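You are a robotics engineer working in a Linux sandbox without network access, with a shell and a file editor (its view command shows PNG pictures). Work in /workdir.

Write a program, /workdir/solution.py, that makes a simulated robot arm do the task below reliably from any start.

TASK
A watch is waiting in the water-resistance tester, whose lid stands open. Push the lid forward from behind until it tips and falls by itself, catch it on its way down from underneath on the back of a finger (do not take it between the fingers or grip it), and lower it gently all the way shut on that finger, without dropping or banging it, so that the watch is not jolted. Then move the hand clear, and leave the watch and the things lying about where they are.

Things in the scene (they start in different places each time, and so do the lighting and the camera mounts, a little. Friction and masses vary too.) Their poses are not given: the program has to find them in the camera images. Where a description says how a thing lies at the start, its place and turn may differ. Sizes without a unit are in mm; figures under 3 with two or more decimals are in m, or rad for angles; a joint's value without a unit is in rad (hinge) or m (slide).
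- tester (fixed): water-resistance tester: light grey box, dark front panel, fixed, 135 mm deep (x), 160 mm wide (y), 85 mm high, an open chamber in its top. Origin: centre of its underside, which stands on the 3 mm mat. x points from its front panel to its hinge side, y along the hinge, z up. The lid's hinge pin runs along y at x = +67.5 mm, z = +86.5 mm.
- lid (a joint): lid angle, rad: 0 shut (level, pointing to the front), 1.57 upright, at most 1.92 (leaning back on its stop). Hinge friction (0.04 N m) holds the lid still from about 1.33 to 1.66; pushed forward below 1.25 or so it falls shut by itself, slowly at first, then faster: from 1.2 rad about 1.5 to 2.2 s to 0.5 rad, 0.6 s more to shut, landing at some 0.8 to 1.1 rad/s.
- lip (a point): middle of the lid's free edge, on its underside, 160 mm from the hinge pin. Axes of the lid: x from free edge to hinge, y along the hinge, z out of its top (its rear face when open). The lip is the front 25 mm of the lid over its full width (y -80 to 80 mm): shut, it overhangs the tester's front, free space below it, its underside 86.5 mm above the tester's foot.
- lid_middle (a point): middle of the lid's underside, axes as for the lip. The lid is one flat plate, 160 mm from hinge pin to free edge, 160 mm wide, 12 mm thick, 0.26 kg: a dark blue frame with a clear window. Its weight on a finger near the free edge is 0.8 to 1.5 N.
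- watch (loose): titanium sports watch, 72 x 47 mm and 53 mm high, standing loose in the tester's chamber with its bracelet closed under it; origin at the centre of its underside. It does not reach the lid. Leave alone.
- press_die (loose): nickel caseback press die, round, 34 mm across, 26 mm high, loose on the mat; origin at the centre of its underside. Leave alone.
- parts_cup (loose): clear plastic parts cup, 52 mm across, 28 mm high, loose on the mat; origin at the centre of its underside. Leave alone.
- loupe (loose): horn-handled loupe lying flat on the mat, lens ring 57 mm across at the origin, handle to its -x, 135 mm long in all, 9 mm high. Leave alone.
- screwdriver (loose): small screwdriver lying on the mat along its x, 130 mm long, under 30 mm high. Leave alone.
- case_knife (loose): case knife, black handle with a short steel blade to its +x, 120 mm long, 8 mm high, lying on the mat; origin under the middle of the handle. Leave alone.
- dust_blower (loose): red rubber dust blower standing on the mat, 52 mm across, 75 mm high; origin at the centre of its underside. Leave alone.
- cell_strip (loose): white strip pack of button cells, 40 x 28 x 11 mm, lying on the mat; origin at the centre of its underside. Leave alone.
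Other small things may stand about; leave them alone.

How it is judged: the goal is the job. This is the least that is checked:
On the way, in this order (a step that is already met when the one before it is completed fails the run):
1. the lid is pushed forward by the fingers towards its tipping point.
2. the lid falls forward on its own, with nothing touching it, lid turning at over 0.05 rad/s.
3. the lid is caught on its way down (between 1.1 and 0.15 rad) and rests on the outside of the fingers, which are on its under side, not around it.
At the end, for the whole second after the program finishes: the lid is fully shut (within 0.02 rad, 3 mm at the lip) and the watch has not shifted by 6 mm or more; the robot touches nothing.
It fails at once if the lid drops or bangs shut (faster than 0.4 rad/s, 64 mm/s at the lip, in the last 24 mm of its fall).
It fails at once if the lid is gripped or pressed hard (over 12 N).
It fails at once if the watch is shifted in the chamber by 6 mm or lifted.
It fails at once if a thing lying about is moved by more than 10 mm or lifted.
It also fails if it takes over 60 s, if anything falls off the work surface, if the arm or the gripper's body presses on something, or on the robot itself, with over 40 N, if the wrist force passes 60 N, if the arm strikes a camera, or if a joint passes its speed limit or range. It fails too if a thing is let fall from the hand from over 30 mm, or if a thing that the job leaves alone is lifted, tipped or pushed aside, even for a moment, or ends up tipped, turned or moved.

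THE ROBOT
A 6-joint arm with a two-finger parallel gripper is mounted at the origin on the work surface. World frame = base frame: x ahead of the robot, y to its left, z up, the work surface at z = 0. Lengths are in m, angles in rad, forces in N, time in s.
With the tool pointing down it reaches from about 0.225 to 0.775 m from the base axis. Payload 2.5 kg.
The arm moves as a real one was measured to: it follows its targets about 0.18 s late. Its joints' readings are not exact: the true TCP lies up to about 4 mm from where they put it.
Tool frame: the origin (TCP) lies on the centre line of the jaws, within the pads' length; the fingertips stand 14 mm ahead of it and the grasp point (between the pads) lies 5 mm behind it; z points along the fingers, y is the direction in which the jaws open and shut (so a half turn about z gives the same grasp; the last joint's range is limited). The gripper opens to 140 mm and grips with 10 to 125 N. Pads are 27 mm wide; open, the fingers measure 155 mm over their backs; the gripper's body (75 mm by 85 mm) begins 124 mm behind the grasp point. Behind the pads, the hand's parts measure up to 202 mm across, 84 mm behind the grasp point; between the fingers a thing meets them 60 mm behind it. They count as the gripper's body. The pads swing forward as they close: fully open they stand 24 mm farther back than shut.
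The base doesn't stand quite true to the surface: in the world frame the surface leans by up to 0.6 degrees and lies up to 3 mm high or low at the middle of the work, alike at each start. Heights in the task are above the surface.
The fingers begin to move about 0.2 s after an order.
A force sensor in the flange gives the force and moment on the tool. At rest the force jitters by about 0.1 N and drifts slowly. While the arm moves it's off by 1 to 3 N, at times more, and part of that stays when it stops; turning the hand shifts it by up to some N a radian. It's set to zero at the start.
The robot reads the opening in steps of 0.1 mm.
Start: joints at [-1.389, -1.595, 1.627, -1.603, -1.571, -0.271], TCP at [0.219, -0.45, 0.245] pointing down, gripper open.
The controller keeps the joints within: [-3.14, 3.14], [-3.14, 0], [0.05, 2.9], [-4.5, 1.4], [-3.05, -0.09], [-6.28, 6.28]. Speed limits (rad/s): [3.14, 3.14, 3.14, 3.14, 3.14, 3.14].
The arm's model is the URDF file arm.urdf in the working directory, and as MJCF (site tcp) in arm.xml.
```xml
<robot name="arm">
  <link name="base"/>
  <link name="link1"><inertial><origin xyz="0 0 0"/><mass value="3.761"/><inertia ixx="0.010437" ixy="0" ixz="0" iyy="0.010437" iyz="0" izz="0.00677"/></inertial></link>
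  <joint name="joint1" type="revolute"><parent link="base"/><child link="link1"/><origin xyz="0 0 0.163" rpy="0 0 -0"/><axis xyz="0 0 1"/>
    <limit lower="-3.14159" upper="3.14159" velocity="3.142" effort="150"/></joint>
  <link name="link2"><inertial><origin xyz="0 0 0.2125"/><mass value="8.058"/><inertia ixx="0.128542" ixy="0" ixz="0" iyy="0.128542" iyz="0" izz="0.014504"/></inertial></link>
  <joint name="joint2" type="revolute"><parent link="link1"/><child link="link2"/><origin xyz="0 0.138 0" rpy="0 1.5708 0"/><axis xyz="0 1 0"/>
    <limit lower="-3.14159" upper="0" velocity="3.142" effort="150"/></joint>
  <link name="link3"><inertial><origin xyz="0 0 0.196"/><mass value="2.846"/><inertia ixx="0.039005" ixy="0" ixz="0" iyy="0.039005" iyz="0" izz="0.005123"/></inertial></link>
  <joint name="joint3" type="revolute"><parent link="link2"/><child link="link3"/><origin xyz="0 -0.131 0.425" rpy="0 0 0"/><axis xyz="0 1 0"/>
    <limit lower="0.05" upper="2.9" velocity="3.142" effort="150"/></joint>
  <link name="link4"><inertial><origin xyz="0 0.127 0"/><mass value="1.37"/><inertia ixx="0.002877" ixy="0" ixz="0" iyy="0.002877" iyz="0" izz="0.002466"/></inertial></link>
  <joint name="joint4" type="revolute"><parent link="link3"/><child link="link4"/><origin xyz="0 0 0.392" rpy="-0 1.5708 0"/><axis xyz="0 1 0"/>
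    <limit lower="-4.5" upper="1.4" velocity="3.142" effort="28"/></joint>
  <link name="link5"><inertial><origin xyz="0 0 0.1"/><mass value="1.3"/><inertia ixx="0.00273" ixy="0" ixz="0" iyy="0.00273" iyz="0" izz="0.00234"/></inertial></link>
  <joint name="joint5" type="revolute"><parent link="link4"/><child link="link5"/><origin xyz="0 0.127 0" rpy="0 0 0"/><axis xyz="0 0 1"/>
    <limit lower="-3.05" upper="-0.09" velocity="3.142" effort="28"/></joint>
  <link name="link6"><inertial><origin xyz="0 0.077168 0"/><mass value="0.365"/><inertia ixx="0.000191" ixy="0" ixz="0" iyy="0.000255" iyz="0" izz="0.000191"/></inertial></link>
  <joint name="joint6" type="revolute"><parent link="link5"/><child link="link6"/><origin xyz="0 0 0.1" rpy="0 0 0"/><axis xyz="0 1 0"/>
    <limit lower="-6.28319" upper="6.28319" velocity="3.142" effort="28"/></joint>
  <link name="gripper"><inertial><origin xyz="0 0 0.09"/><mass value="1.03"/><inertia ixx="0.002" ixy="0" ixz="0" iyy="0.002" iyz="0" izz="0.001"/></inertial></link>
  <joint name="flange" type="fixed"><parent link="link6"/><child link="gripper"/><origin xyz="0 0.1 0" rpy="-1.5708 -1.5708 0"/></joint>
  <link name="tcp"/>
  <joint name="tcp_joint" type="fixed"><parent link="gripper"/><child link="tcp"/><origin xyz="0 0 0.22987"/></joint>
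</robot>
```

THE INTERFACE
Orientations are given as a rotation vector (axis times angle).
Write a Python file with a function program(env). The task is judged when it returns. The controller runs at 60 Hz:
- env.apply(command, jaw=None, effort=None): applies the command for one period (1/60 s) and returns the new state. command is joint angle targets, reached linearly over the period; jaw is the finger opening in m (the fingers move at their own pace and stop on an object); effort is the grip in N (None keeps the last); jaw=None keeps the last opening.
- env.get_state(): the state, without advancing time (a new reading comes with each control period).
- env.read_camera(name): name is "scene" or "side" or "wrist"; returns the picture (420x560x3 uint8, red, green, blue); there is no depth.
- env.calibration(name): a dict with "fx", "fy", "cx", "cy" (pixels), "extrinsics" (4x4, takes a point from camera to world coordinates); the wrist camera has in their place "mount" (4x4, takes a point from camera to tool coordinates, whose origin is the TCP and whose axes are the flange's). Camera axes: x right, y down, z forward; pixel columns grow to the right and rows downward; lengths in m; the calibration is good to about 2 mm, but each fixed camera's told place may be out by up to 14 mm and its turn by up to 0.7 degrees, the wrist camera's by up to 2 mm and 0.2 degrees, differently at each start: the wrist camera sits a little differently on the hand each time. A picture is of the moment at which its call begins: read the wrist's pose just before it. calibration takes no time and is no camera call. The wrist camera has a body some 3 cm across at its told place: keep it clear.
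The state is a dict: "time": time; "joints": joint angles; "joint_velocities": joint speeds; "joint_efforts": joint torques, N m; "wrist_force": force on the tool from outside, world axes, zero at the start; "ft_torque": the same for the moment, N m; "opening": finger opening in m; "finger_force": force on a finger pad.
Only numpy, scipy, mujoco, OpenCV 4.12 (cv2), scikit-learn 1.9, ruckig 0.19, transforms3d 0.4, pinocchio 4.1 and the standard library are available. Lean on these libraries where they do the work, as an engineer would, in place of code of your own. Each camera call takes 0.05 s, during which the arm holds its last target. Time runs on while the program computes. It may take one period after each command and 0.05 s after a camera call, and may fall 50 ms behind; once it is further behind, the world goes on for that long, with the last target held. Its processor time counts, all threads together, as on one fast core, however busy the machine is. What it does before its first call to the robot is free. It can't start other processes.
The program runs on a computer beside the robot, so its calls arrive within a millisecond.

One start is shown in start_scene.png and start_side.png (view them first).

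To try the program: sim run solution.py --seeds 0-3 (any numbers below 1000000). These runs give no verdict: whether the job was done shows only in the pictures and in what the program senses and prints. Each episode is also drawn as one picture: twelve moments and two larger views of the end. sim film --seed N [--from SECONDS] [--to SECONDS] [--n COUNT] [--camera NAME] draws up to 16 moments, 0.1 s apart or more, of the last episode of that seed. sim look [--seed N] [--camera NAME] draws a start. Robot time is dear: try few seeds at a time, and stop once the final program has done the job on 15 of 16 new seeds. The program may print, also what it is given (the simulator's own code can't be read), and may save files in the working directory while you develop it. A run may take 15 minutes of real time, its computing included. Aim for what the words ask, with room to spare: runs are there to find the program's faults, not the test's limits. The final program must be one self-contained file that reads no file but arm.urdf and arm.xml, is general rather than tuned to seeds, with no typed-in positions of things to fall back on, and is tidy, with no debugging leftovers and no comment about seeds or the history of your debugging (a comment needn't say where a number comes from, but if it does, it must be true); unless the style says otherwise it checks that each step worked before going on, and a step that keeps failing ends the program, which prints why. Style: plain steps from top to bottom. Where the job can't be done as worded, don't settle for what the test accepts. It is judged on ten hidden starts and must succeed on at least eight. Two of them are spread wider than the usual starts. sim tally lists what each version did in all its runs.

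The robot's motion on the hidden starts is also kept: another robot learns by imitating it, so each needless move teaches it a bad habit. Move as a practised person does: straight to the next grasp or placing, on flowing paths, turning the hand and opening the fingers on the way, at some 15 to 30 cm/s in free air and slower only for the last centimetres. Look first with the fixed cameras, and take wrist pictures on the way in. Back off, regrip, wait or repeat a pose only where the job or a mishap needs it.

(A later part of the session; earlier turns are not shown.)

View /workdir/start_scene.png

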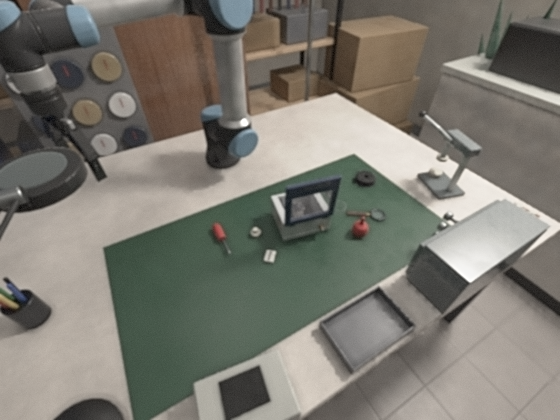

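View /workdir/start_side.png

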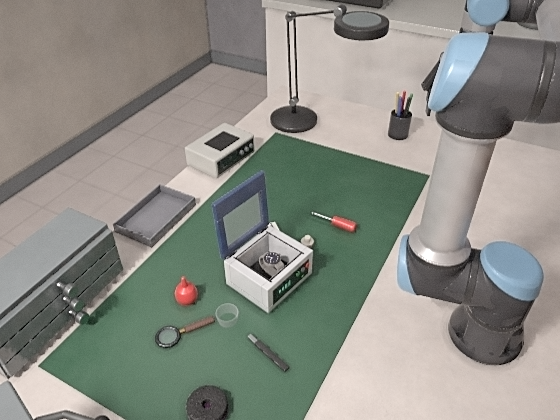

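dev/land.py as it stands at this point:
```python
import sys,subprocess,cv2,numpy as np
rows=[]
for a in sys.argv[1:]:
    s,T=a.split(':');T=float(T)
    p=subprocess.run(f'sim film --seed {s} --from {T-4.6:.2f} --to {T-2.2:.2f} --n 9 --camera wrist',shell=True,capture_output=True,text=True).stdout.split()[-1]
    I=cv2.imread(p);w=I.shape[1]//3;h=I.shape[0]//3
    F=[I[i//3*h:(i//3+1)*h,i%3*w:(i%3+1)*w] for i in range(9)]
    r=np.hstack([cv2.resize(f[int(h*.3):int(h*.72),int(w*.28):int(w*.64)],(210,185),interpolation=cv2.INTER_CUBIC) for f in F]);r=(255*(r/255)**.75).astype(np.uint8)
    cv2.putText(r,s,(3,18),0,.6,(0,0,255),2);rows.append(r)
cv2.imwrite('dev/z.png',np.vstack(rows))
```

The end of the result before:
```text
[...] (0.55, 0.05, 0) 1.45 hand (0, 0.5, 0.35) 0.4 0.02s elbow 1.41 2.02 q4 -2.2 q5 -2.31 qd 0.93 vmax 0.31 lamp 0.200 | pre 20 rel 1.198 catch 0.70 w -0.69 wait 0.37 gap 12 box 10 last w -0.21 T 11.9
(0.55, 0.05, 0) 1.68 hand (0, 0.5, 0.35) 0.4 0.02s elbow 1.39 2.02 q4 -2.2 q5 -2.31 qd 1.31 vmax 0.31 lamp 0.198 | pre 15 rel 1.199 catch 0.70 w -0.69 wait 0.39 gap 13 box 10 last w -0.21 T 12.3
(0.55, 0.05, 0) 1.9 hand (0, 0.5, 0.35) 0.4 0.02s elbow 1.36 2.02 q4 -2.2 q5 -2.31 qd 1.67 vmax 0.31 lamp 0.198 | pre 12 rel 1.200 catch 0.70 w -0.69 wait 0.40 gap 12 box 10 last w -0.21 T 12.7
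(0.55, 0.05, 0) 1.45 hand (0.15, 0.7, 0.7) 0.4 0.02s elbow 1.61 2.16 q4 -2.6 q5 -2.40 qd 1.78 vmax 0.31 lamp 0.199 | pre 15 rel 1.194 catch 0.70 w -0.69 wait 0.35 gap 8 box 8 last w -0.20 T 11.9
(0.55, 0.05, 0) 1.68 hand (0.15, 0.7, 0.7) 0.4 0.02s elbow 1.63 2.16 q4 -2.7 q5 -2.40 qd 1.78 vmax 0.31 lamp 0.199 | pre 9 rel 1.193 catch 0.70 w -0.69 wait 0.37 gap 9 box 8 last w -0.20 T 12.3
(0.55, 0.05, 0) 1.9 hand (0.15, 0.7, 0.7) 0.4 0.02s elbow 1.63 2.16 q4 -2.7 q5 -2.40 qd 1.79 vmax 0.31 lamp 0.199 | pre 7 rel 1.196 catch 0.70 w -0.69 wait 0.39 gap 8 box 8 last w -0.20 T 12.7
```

```bash
cd /workdir; sim run solution.py --seeds 1006,28 | tee dev/r2.txt; python3 dev/land.py $(grep -oP 'seed \K\d+: ran \([\d.]+' dev/r2.txt | sed 's/ ran (//'); python3 - <<'E'
import cv2,glob,os,numpy as np
F=[max(glob.glob(f'/workdir/pics/film_*_{s}.png'),key=os.path.getmtime) for s in (1006,28)]
cv2.imwrite('/workdir/dev/z2.png',np.hstack([cv2.resize(cv2.imread(f),None,fx=.8,fy=.8) for f in F]))
E
```

View /workdir/dev/z.png

View /workdir/dev/z2.png

```text
seed 1006: ran (13.4 s, 0.15 s of it while the program computed)
  peaks (forces smoothed over 0.04 s; joint_speed as a share of its limit): {'wrist_N': 2.17, 'joint_speed': 0.36}
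  printed:
    The lid rests on the finger at 0.70 rad.
    The lid is shut.
seed 28: ran (13.18 s, 0.12 s of it while the program computed)
  peaks (forces smoothed over 0.04 s; joint_speed as a share of its limit): {'wrist_N': 2.52, 'joint_speed': 0.35}
  printed:
    The lid rests on the finger at 0.68 rad.
    The lid is shut.
seed 28 drawn, picture: /workdir/pics/film_23_28.png
seed 1006 drawn, picture: /workdir/pics/film_23_1006.png
2 run
```

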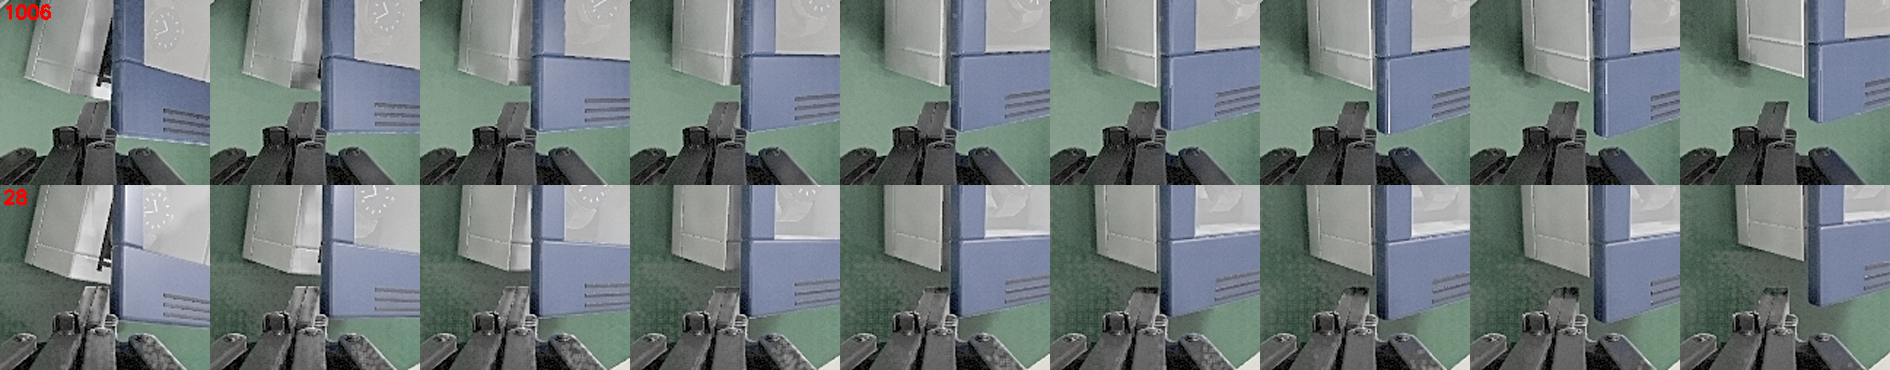

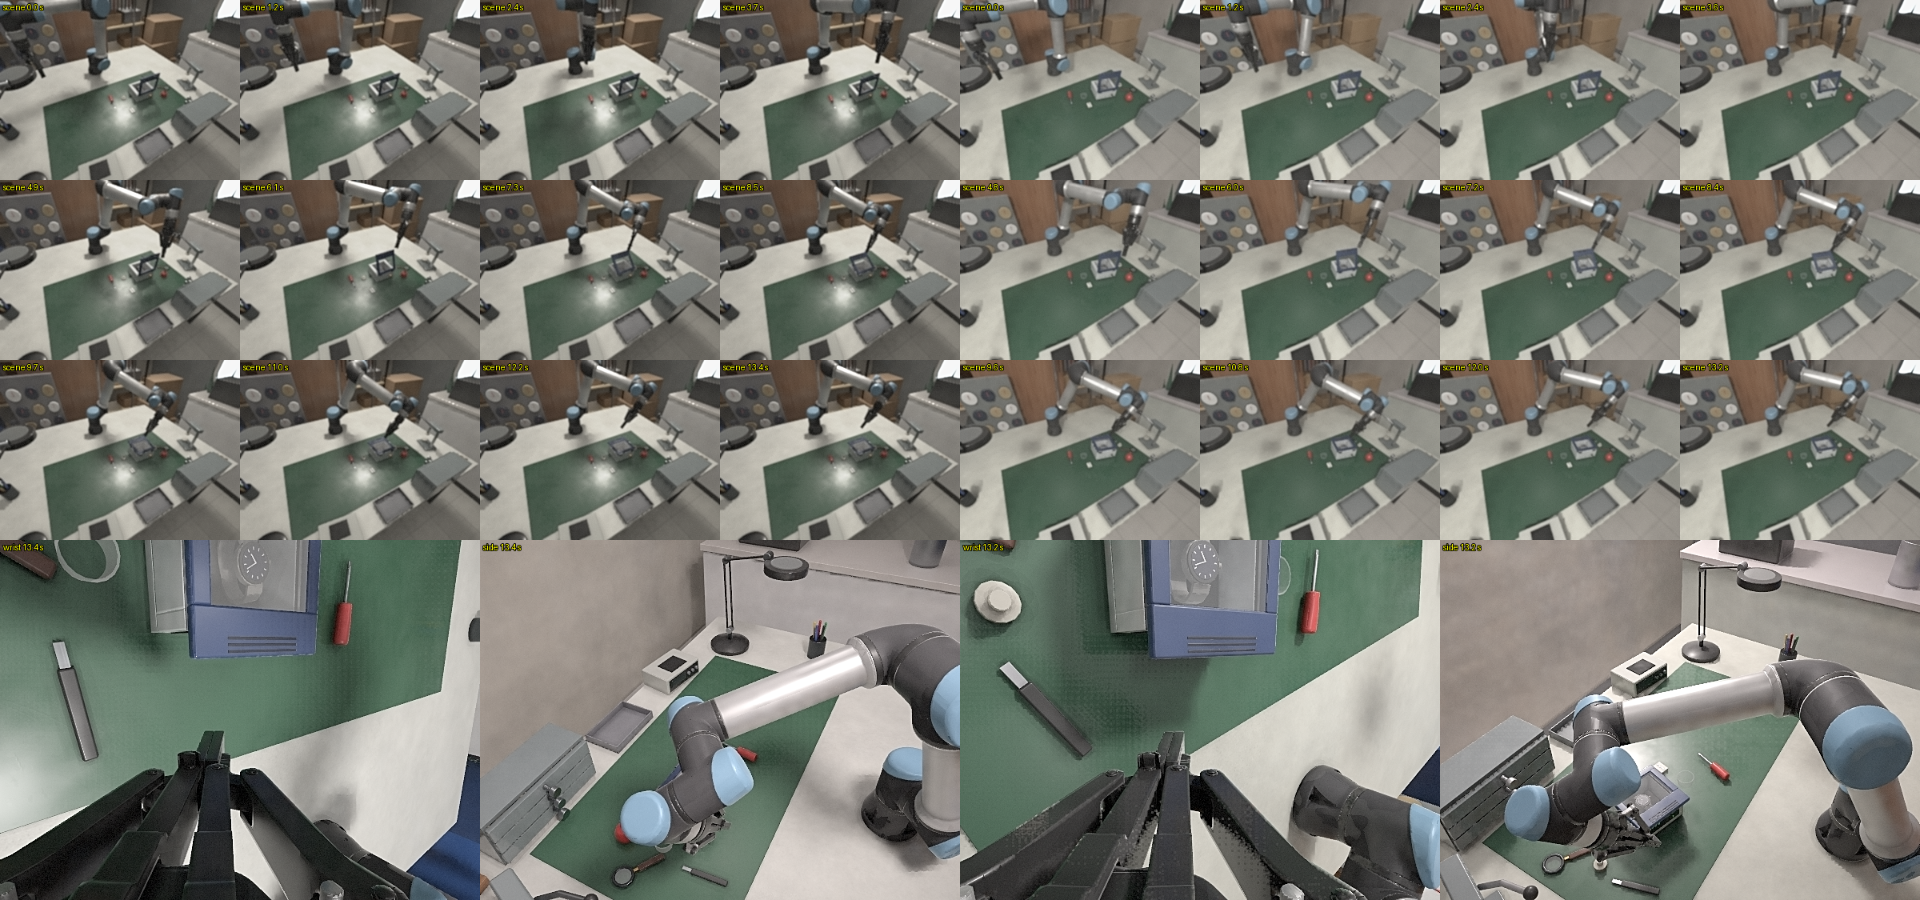

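```bash
cd /workdir; awk 'length>120' solution.py; md5sum solution.py; sim run solution.py --seeds 2000-2007 > dev/r3.txt; grep -v -e drawn -e printed dev/r3.txt | sed 's/peaks (.*limit)://'; python3 dev/land.py $(grep -oP 'seed \K\d+: ran \([\d.]+' dev/r3.txt | sed 's/ ran (//')
```

View /workdir/dev/z.png

```text
450648144c60eb6063e8fd0ea9341ddd  solution.py
seed 2000: ran (13.06 s, 0.26 s of it while the program computed)
   {'wrist_N': 1.99, 'joint_speed': 0.39}
    The lid rests on the finger at 0.71 rad.
    The lid is shut.
seed 2001: ran (12.48 s, 0.1 s of it while the program computed)
   {'wrist_N': 2.02, 'joint_speed': 0.3}
    The lid rests on the finger at 0.69 rad.
    The lid is shut.
seed 2002: ran (13.47 s, 0.12 s of it while the program computed)
   {'wrist_N': 2.09, 'joint_speed': 0.36}
    The lid rests on the finger at 0.70 rad.
    The lid is shut.
seed 2003: ran (12.97 s, 0.07 s of it while the program computed)
   {'wrist_N': 2.01, 'joint_speed': 0.37}
    The lid rests on the finger at 0.68 rad.
    The lid is shut.
seed 2004: ran (12.19 s, 0.16 s of it while the program computed)
   {'wrist_N': 2.01, 'joint_speed': 0.38}
    The lid rests on the finger at 0.67 rad.
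    The lid is shut.
seed 2005: ran (13.15 s, 0.25 s of it while the program computed)
   {'wrist_N': 2.03, 'joint_speed': 0.37}
    The lid rests on the finger at 0.70 rad.
    The lid is shut.
seed 2006: ran (13.09 s, 0.11 s of it while the program computed)
   {'wrist_N': 2.0, 'joint_speed': 0.37}
    The lid rests on the finger at 0.72 rad.
    The lid is shut.
seed 2007: ran (12.1 s, 0.13 s of it while the program computed)
   {'wrist_N': 2.44, 'joint_speed': 0.41}
    The lid rests on the finger at 0.72 rad.
    The lid is shut.
8 run
```

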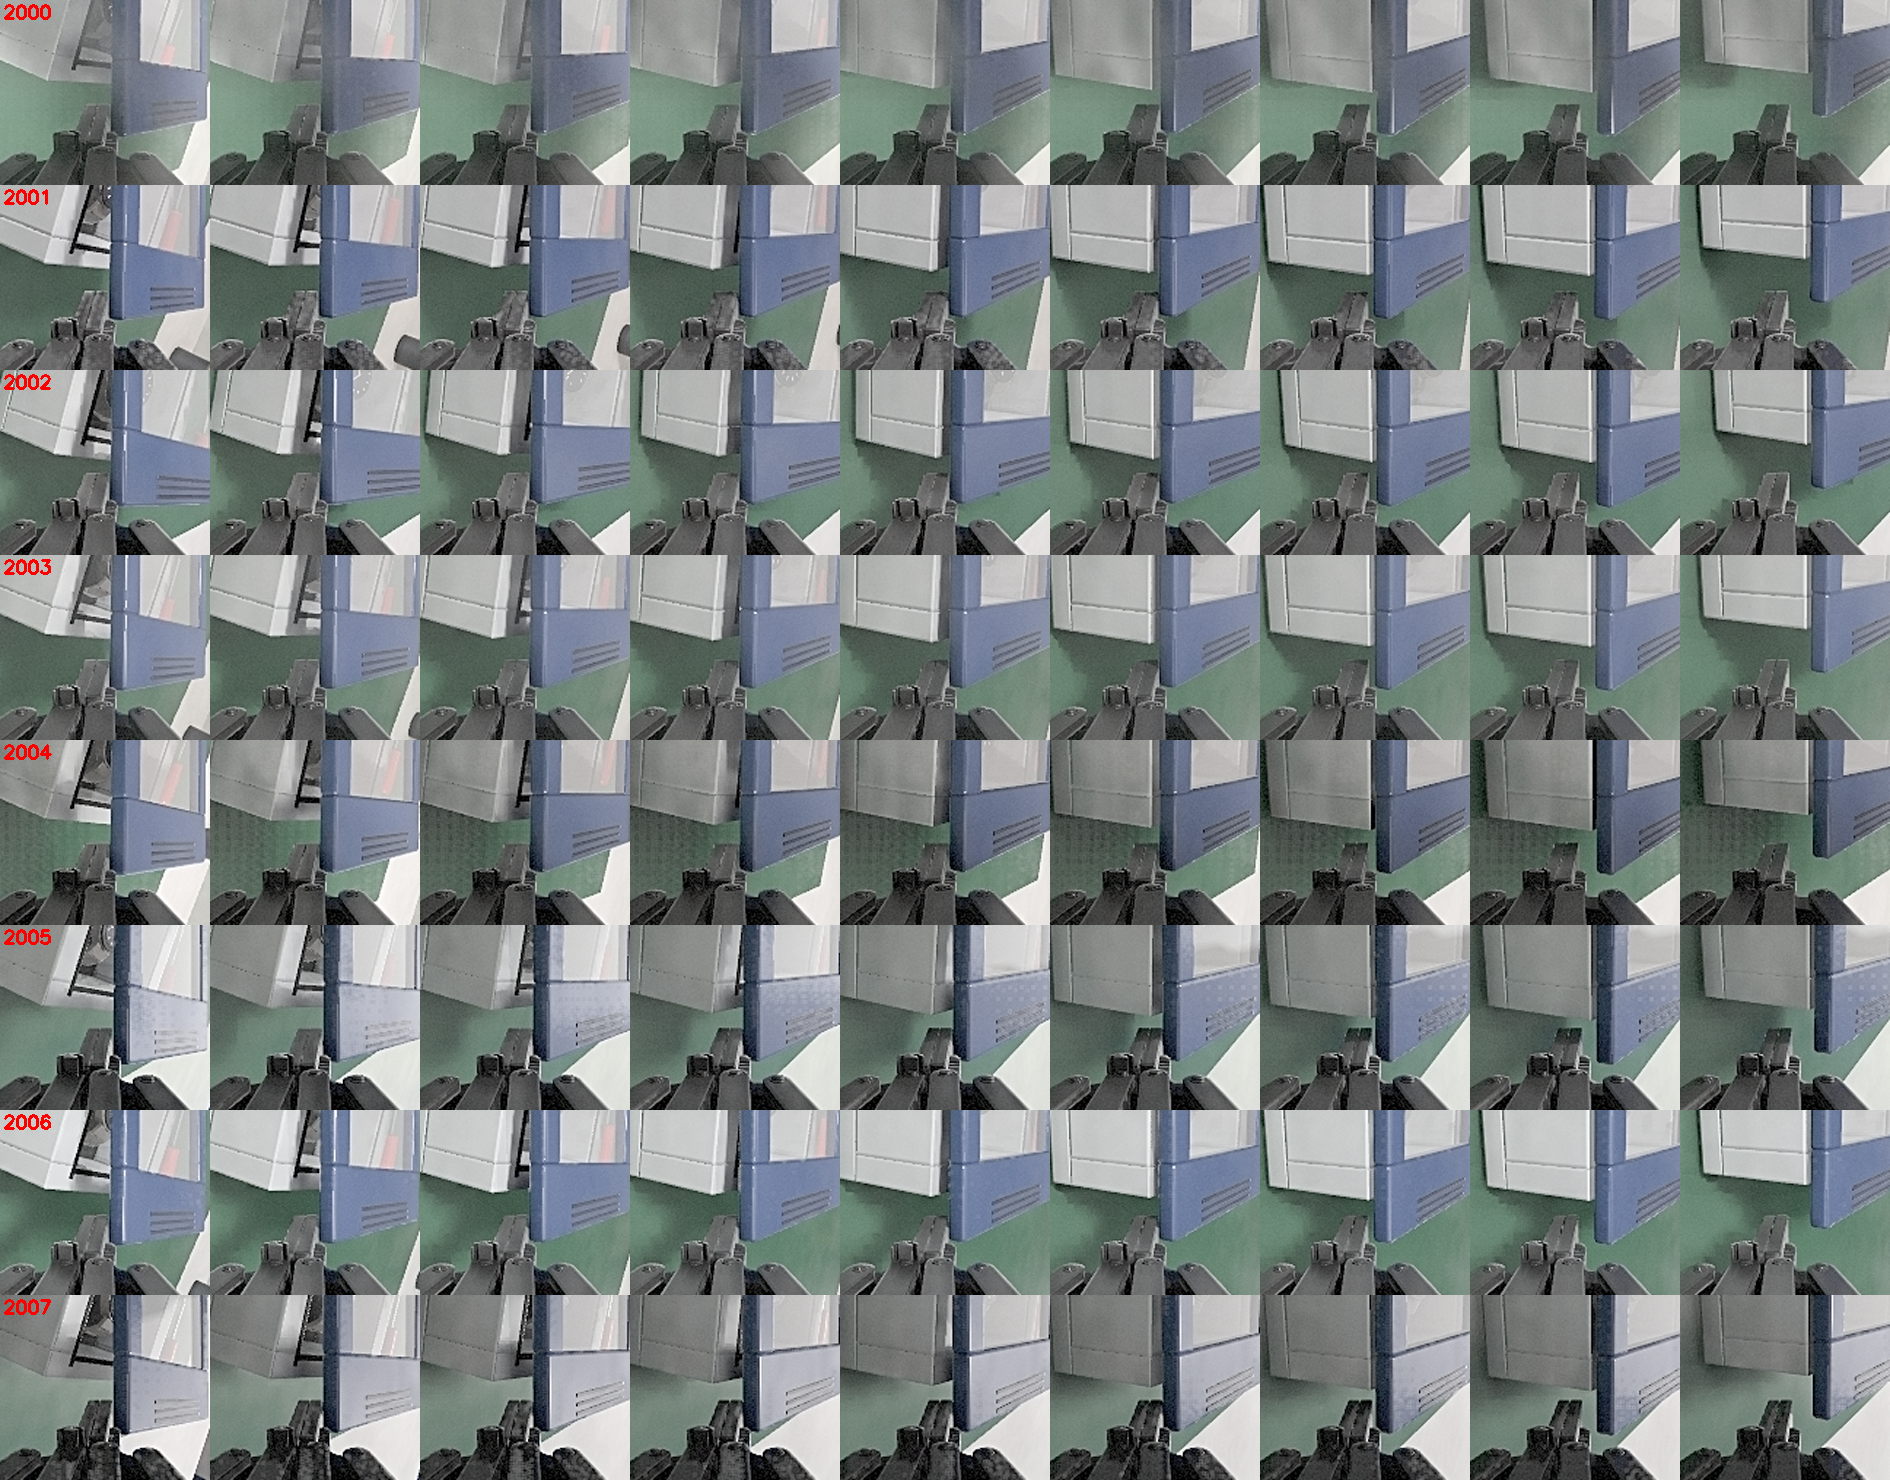

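```bash
cd /workdir; sim run solution.py --seeds 2008-2015 > dev/r4.txt; grep -v -e drawn -e printed dev/r4.txt | sed 's/peaks (.*limit)://'; python3 dev/land.py $(grep -oP 'seed \K\d+: ran \([\d.]+' dev/r4.txt | sed 's/ ran (//'); python3 - <<'E'
import cv2,glob,os,numpy as np
o=[]
for s in range(2000,2016):
    I=cv2.imread(max(glob.glob(f'/workdir/pics/film_*_{s}.png'),key=os.path.getmtime))
    a,b=I[50:190,80:260],I[500:640,980:1160]
    o.append(np.vstack([cv2.resize(x,None,fx=1.3,fy=1.3,interpolation=cv2.INTER_CUBIC) for x in (a,b)]+[cv2.resize(I[675:900,100:400],(234,175))]))
cv2.imwrite('/workdir/dev/z2.png',np.vstack([np.hstack(o[:8]),np.hstack(o[8:])]))
E
sim tally; md5sum solution.py
```

View /workdir/dev/z.png

View /workdir/dev/z2.png

```text
seed 2008: ran (13.05 s, 0.17 s of it while the program computed)
   {'wrist_N': 2.15, 'joint_speed': 0.36}
    The lid rests on the finger at 0.71 rad.
    The lid is shut.
seed 2009: ran (12.96 s, 0.14 s of it while the program computed)
   {'wrist_N': 2.47, 'joint_speed': 0.4}
    The lid rests on the finger at 0.71 rad.
    The lid is shut.
seed 2010: ran (13.8 s, 0.2 s of it while the program computed)
   {'wrist_N': 2.08, 'joint_speed': 0.38}
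    The lid rests on the finger at 0.72 rad.
    The lid is shut.
seed 2011: ran (13.38 s, 0.18 s of it while the program computed)
   {'wrist_N': 1.98, 'joint_speed': 0.39}
    The lid rests on the finger at 0.72 rad.
    The lid is shut.
seed 2012: ran (13.14 s, 0.17 s of it while the program computed)
   {'wrist_N': 2.0, 'joint_speed': 0.4}
    The lid rests on the finger at 0.77 rad.
    The lid is shut.
seed 2013: ran (12.54 s, 0.16 s of it while the program computed)
   {'wrist_N': 2.0, 'joint_speed': 0.37}
    The lid rests on the finger at 0.70 rad.
    The lid is shut.
seed 2014: ran (13.56 s, 0.17 s of it while the program computed)
   {'wrist_N': 2.07, 'joint_speed': 0.36}
    The lid rests on the finger at 0.71 rad.
    The lid is shut.
seed 2015: ran (12.92 s, 0.18 s of it while the program computed)
   {'wrist_N': 2.01, 'joint_speed': 0.35}
    The lid rests on the finger at 0.71 rad.
    The lid is shut.
8 run
version 1, dev/snap.py: 2 runs, on seeds 0-1; peak wrist force 0 N, highest fall 0 mm, largest shift of a thing to be left alone 0 mm
version 2, dev/survey.py: 1 runs, on seeds 0; peak wrist force 1 N, highest fall 0 mm, largest shift of a thing to be left alone 0 mm
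version 3, dev/dbg.py: 2 runs, on seeds 0-1; peak wrist force 26 N, highest fall 0 mm, largest shift of a thing to be left alone 0 mm
version 4, dev/dbg.py: 3 runs, on seeds 0,14,19; peak wrist force 3 N, highest fall 0 mm, largest shift of a thing to be left alone 0 mm
version 5, dev/dbg_far.py: 1 runs, on seeds 33; peak wrist force 2 N, highest fall 0 mm, largest shift of a thing to be left alone 0 mm
version 6, dev/dbg_near.py: 1 runs, on seeds 36; peak wrist force 2 N, highest fall 0 mm, largest shift of a thing to be left alone 0 mm
version 7, dev/dbg_retry.py: 1 runs, on seeds 46; peak wrist force 3 N, highest fall 0 mm, largest shift of a thing to be left alone 0 mm
version 8, solution.py: 10 runs, on seeds 1000-1009; peak wrist force 2 N, highest fall 0 mm, largest shift of a thing to be left alone 0 mm
version 9, solution.py as it stands: 18 runs, on seeds 28,1006,2000-2015; peak wrist force 2 N, highest fall 0 mm, largest shift of a thing to be left alone 0 mm
450648144c60eb6063e8fd0ea9341ddd  solution.py
```

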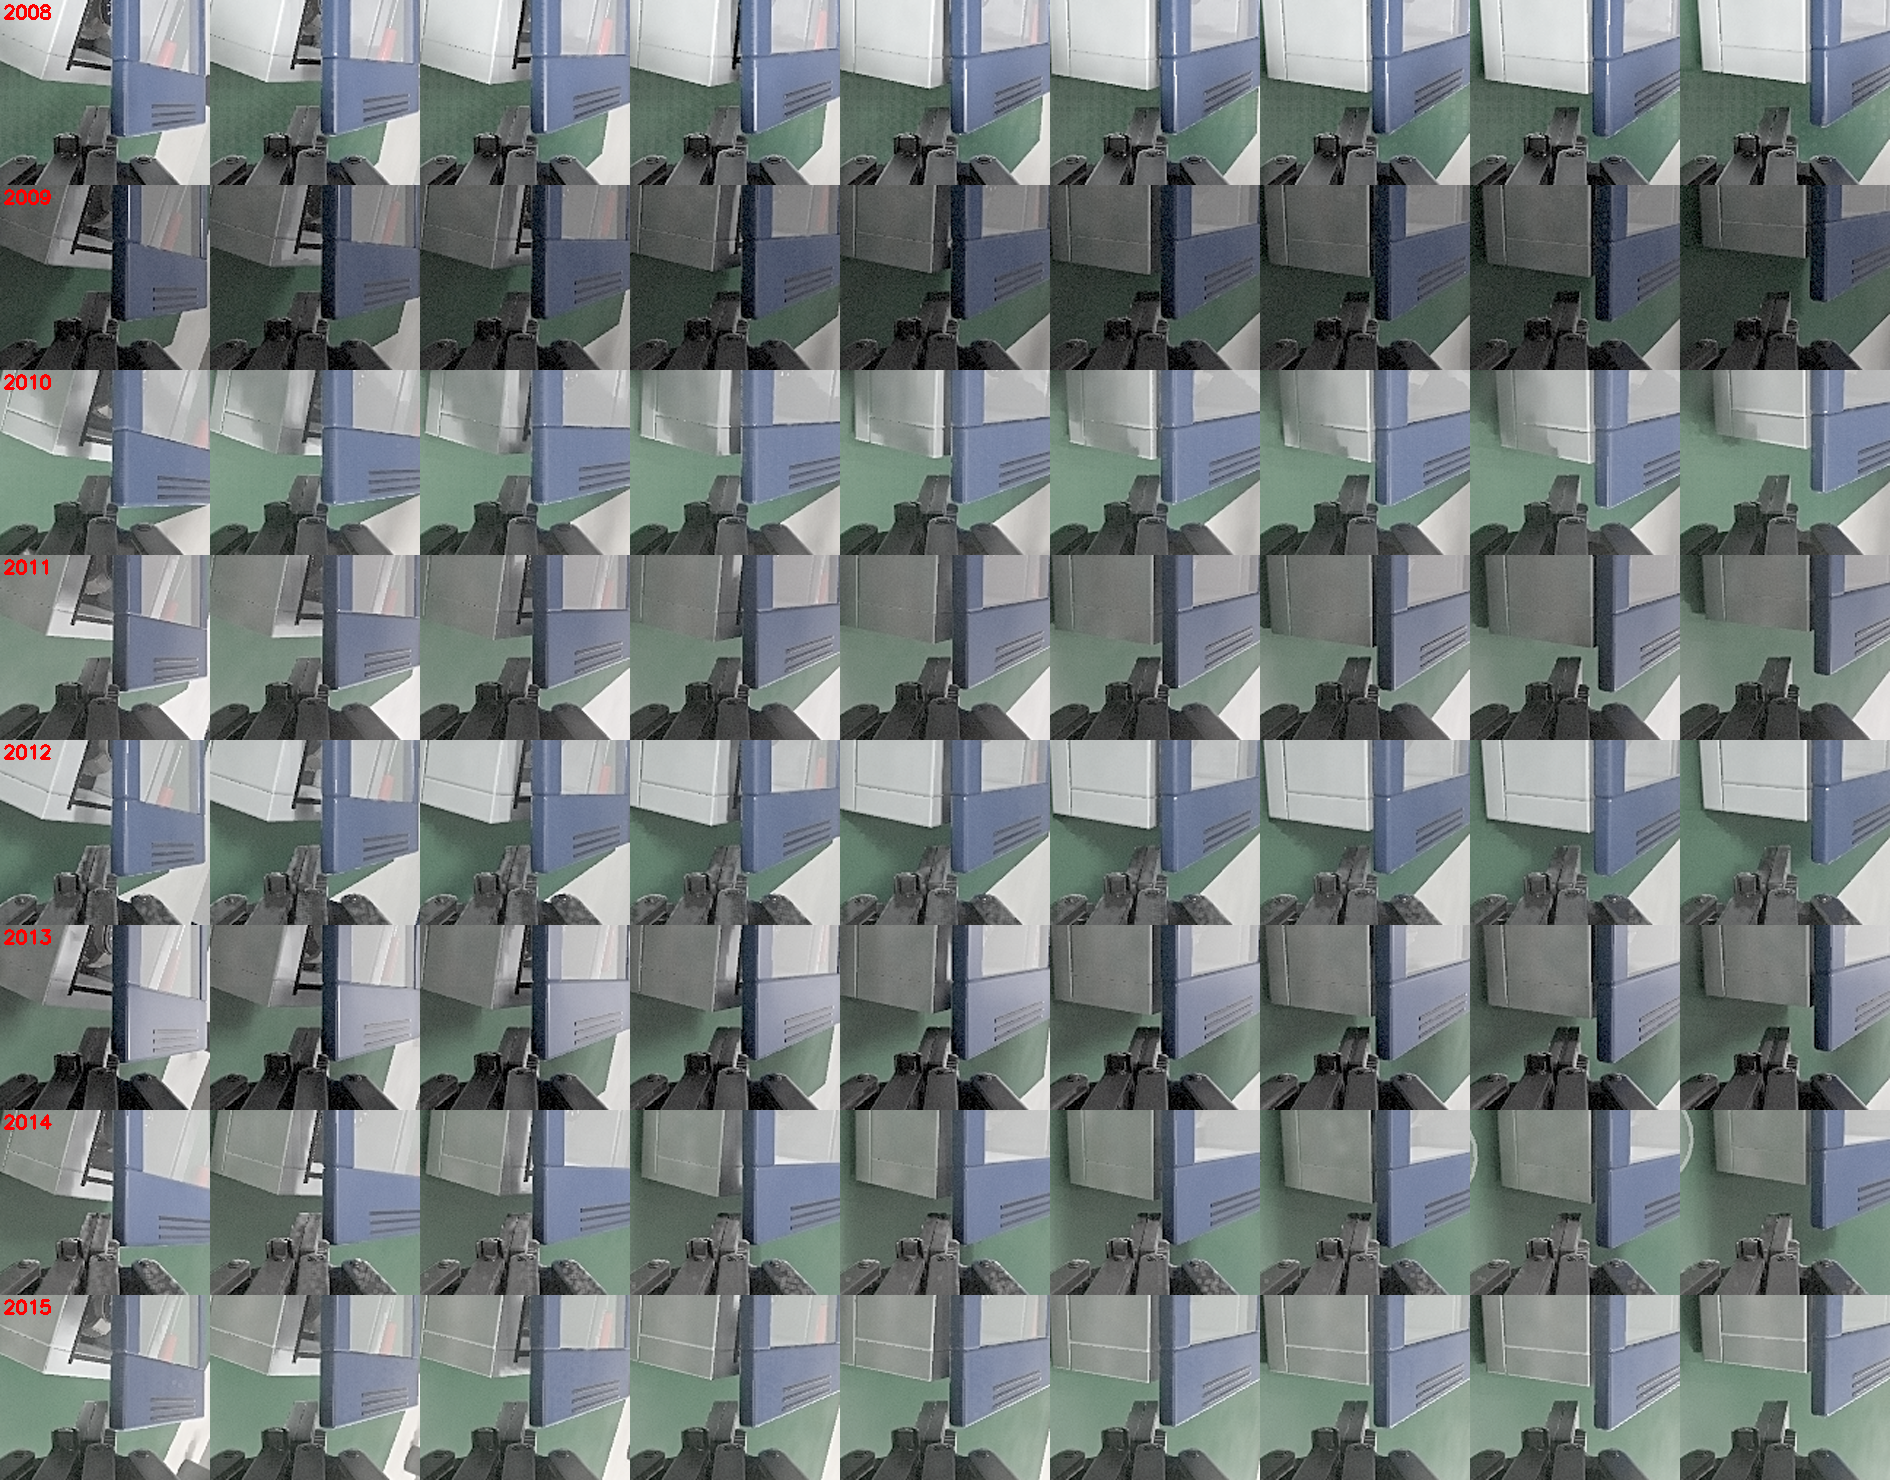

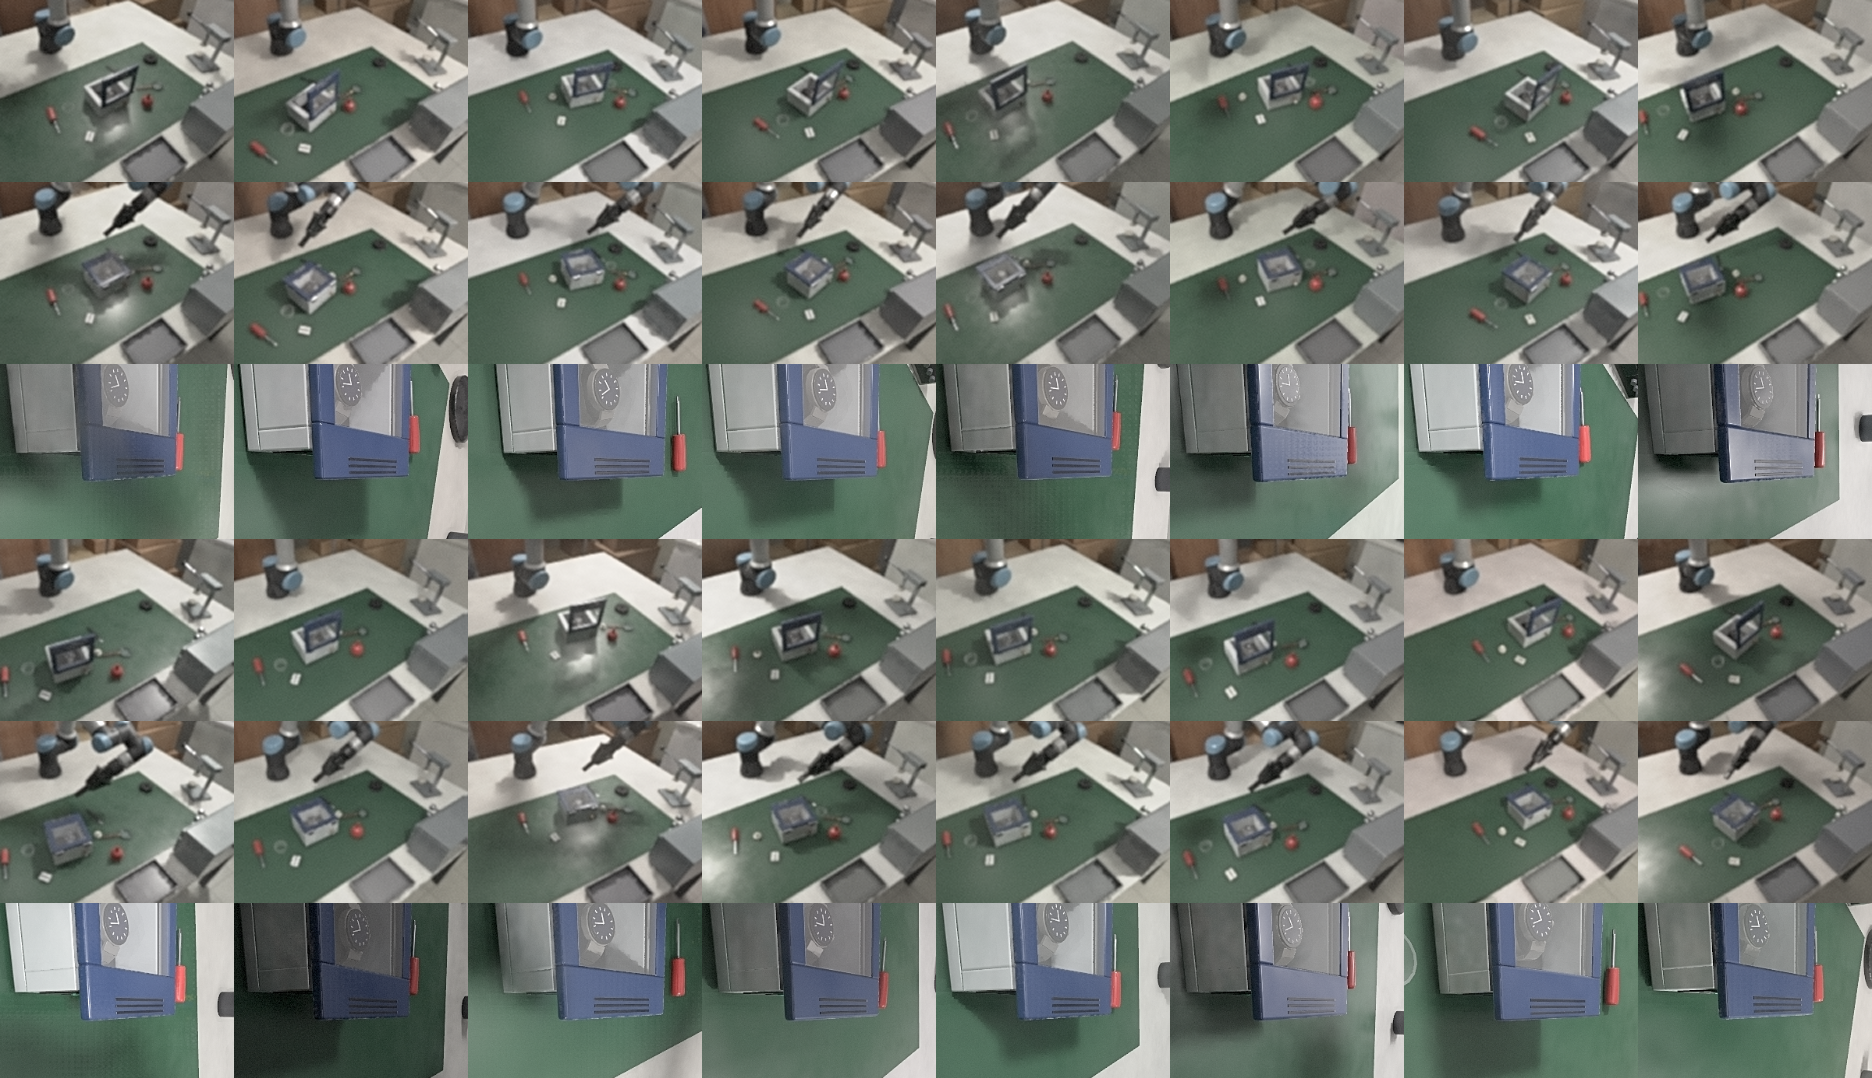

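```bash
cd /workdir; p=$(sim film --seed 2012 --from 5.4 --to 7.8 --n 16 --camera wrist | awk '{print $2}'); cp $p dev/z.png; sed -n 1,50p solution.py; rm -rf __pycache__
```

View /workdir/dev/z.png

```text
"""Tip the lid of the water-resistance tester, catch it on the back of a finger and lower it shut.

The shut fingers reach in from the tester's left and work at the lid's free corner on that side,
the hand rolling with the lid so that the back of a finger always faces it.
A tester pose is (x, y, z, yaw, lid angle); hand poses are given in the tester's frame.
"""
from collections import deque

import cv2
import mujoco
import numpy as np
from scipy.interpolate import CubicSpline

DT = 1 / 60
CAMERA_TIME = 0.05
TRAVEL_SPEED = 0.28

# The tester. A box is two opposite corners: BOX in the tester's frame, LID in the lid's, from the hinge.
MAT = 0.003
BOX = np.array([[-0.0675, -0.08, 0.0], [0.0675, 0.08, 0.085]])
LID = np.array([[-0.16, -0.08, 0.0], [0.0, 0.08, 0.012]])
HINGE = np.array([0.0675, 0.0, 0.0865])
SEAL = np.array([[0.055, 0.0585, 0.086], [-0.055, 0.0585, 0.086],       # outer rim of the black seal
                 [-0.055, -0.0585, 0.086], [0.055, -0.0585, 0.086]])

# The shut fingers: their end in the tool frame, and their outline in the wrist picture.
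TIP, HALF_WIDTH, HALF_THICKNESS = 0.014, 0.0135, 0.0075
FINGERS_IN_PICTURE = np.array([(0, 365), (165, 265), (203, 245), (230, 215), (270, 215),
                               (305, 262), (495, 420), (0, 420)])

# The job, in lid angles.
RELEASE = 1.18          # the push ends here, past the tipping point
CATCH = 0.70            # the finger waits here for the lid
BELOW_SHUT = -0.06      # the finger goes on to here, so that the lid is off it

# Hand postures (see Hand), best first: the later ones are for a tester very near, far off or far to the left.
POSTURES = [((0, 0.35, 0.3), 0), ((0, 0.5, 0.55), 0), ((-0.3, 0.2, 0.2), 0), ((-0.6, 0.05, 0.1), 0),
            ((0, 0.4, 0.3), 0.15), ((0, 0.55, 0.55), 0.15), ((0, 0.45, 0.3), 0.28), ((0, 0.65, 0.65), 0.28),
            ((0, 0.5, 0.35), 0.4), ((0.15, 0.7, 0.7), 0.4)]

# The wrist's centre, WRIST behind the TCP, stays on this side of a plane that leans out over the mat's
# left edge, because bench equipment stands beyond it.
WRIST = 0.33
SIDE_NORMAL, SIDE_LIMIT = np.array([0, 1, -0.4]), 0.39


class Failure(Exception):
    """A step did not work."""
```

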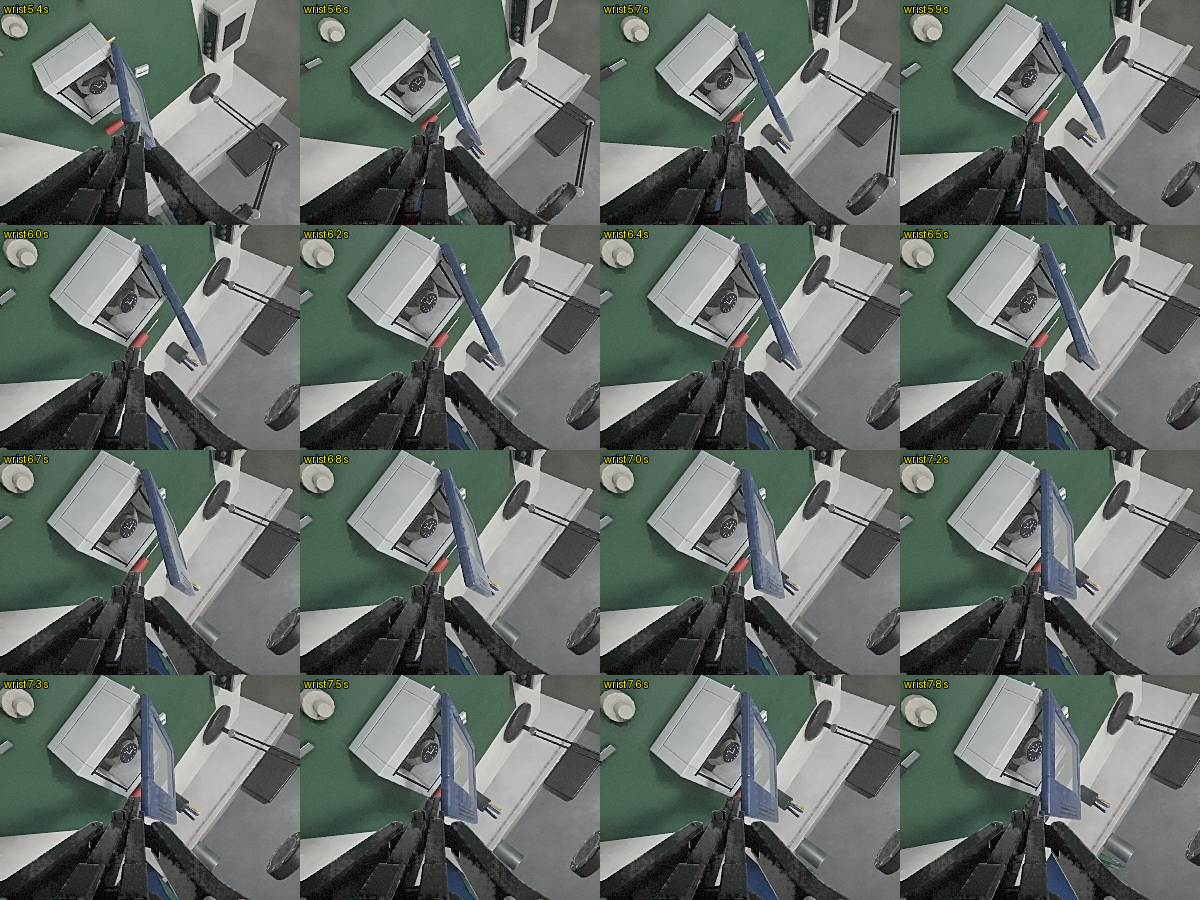

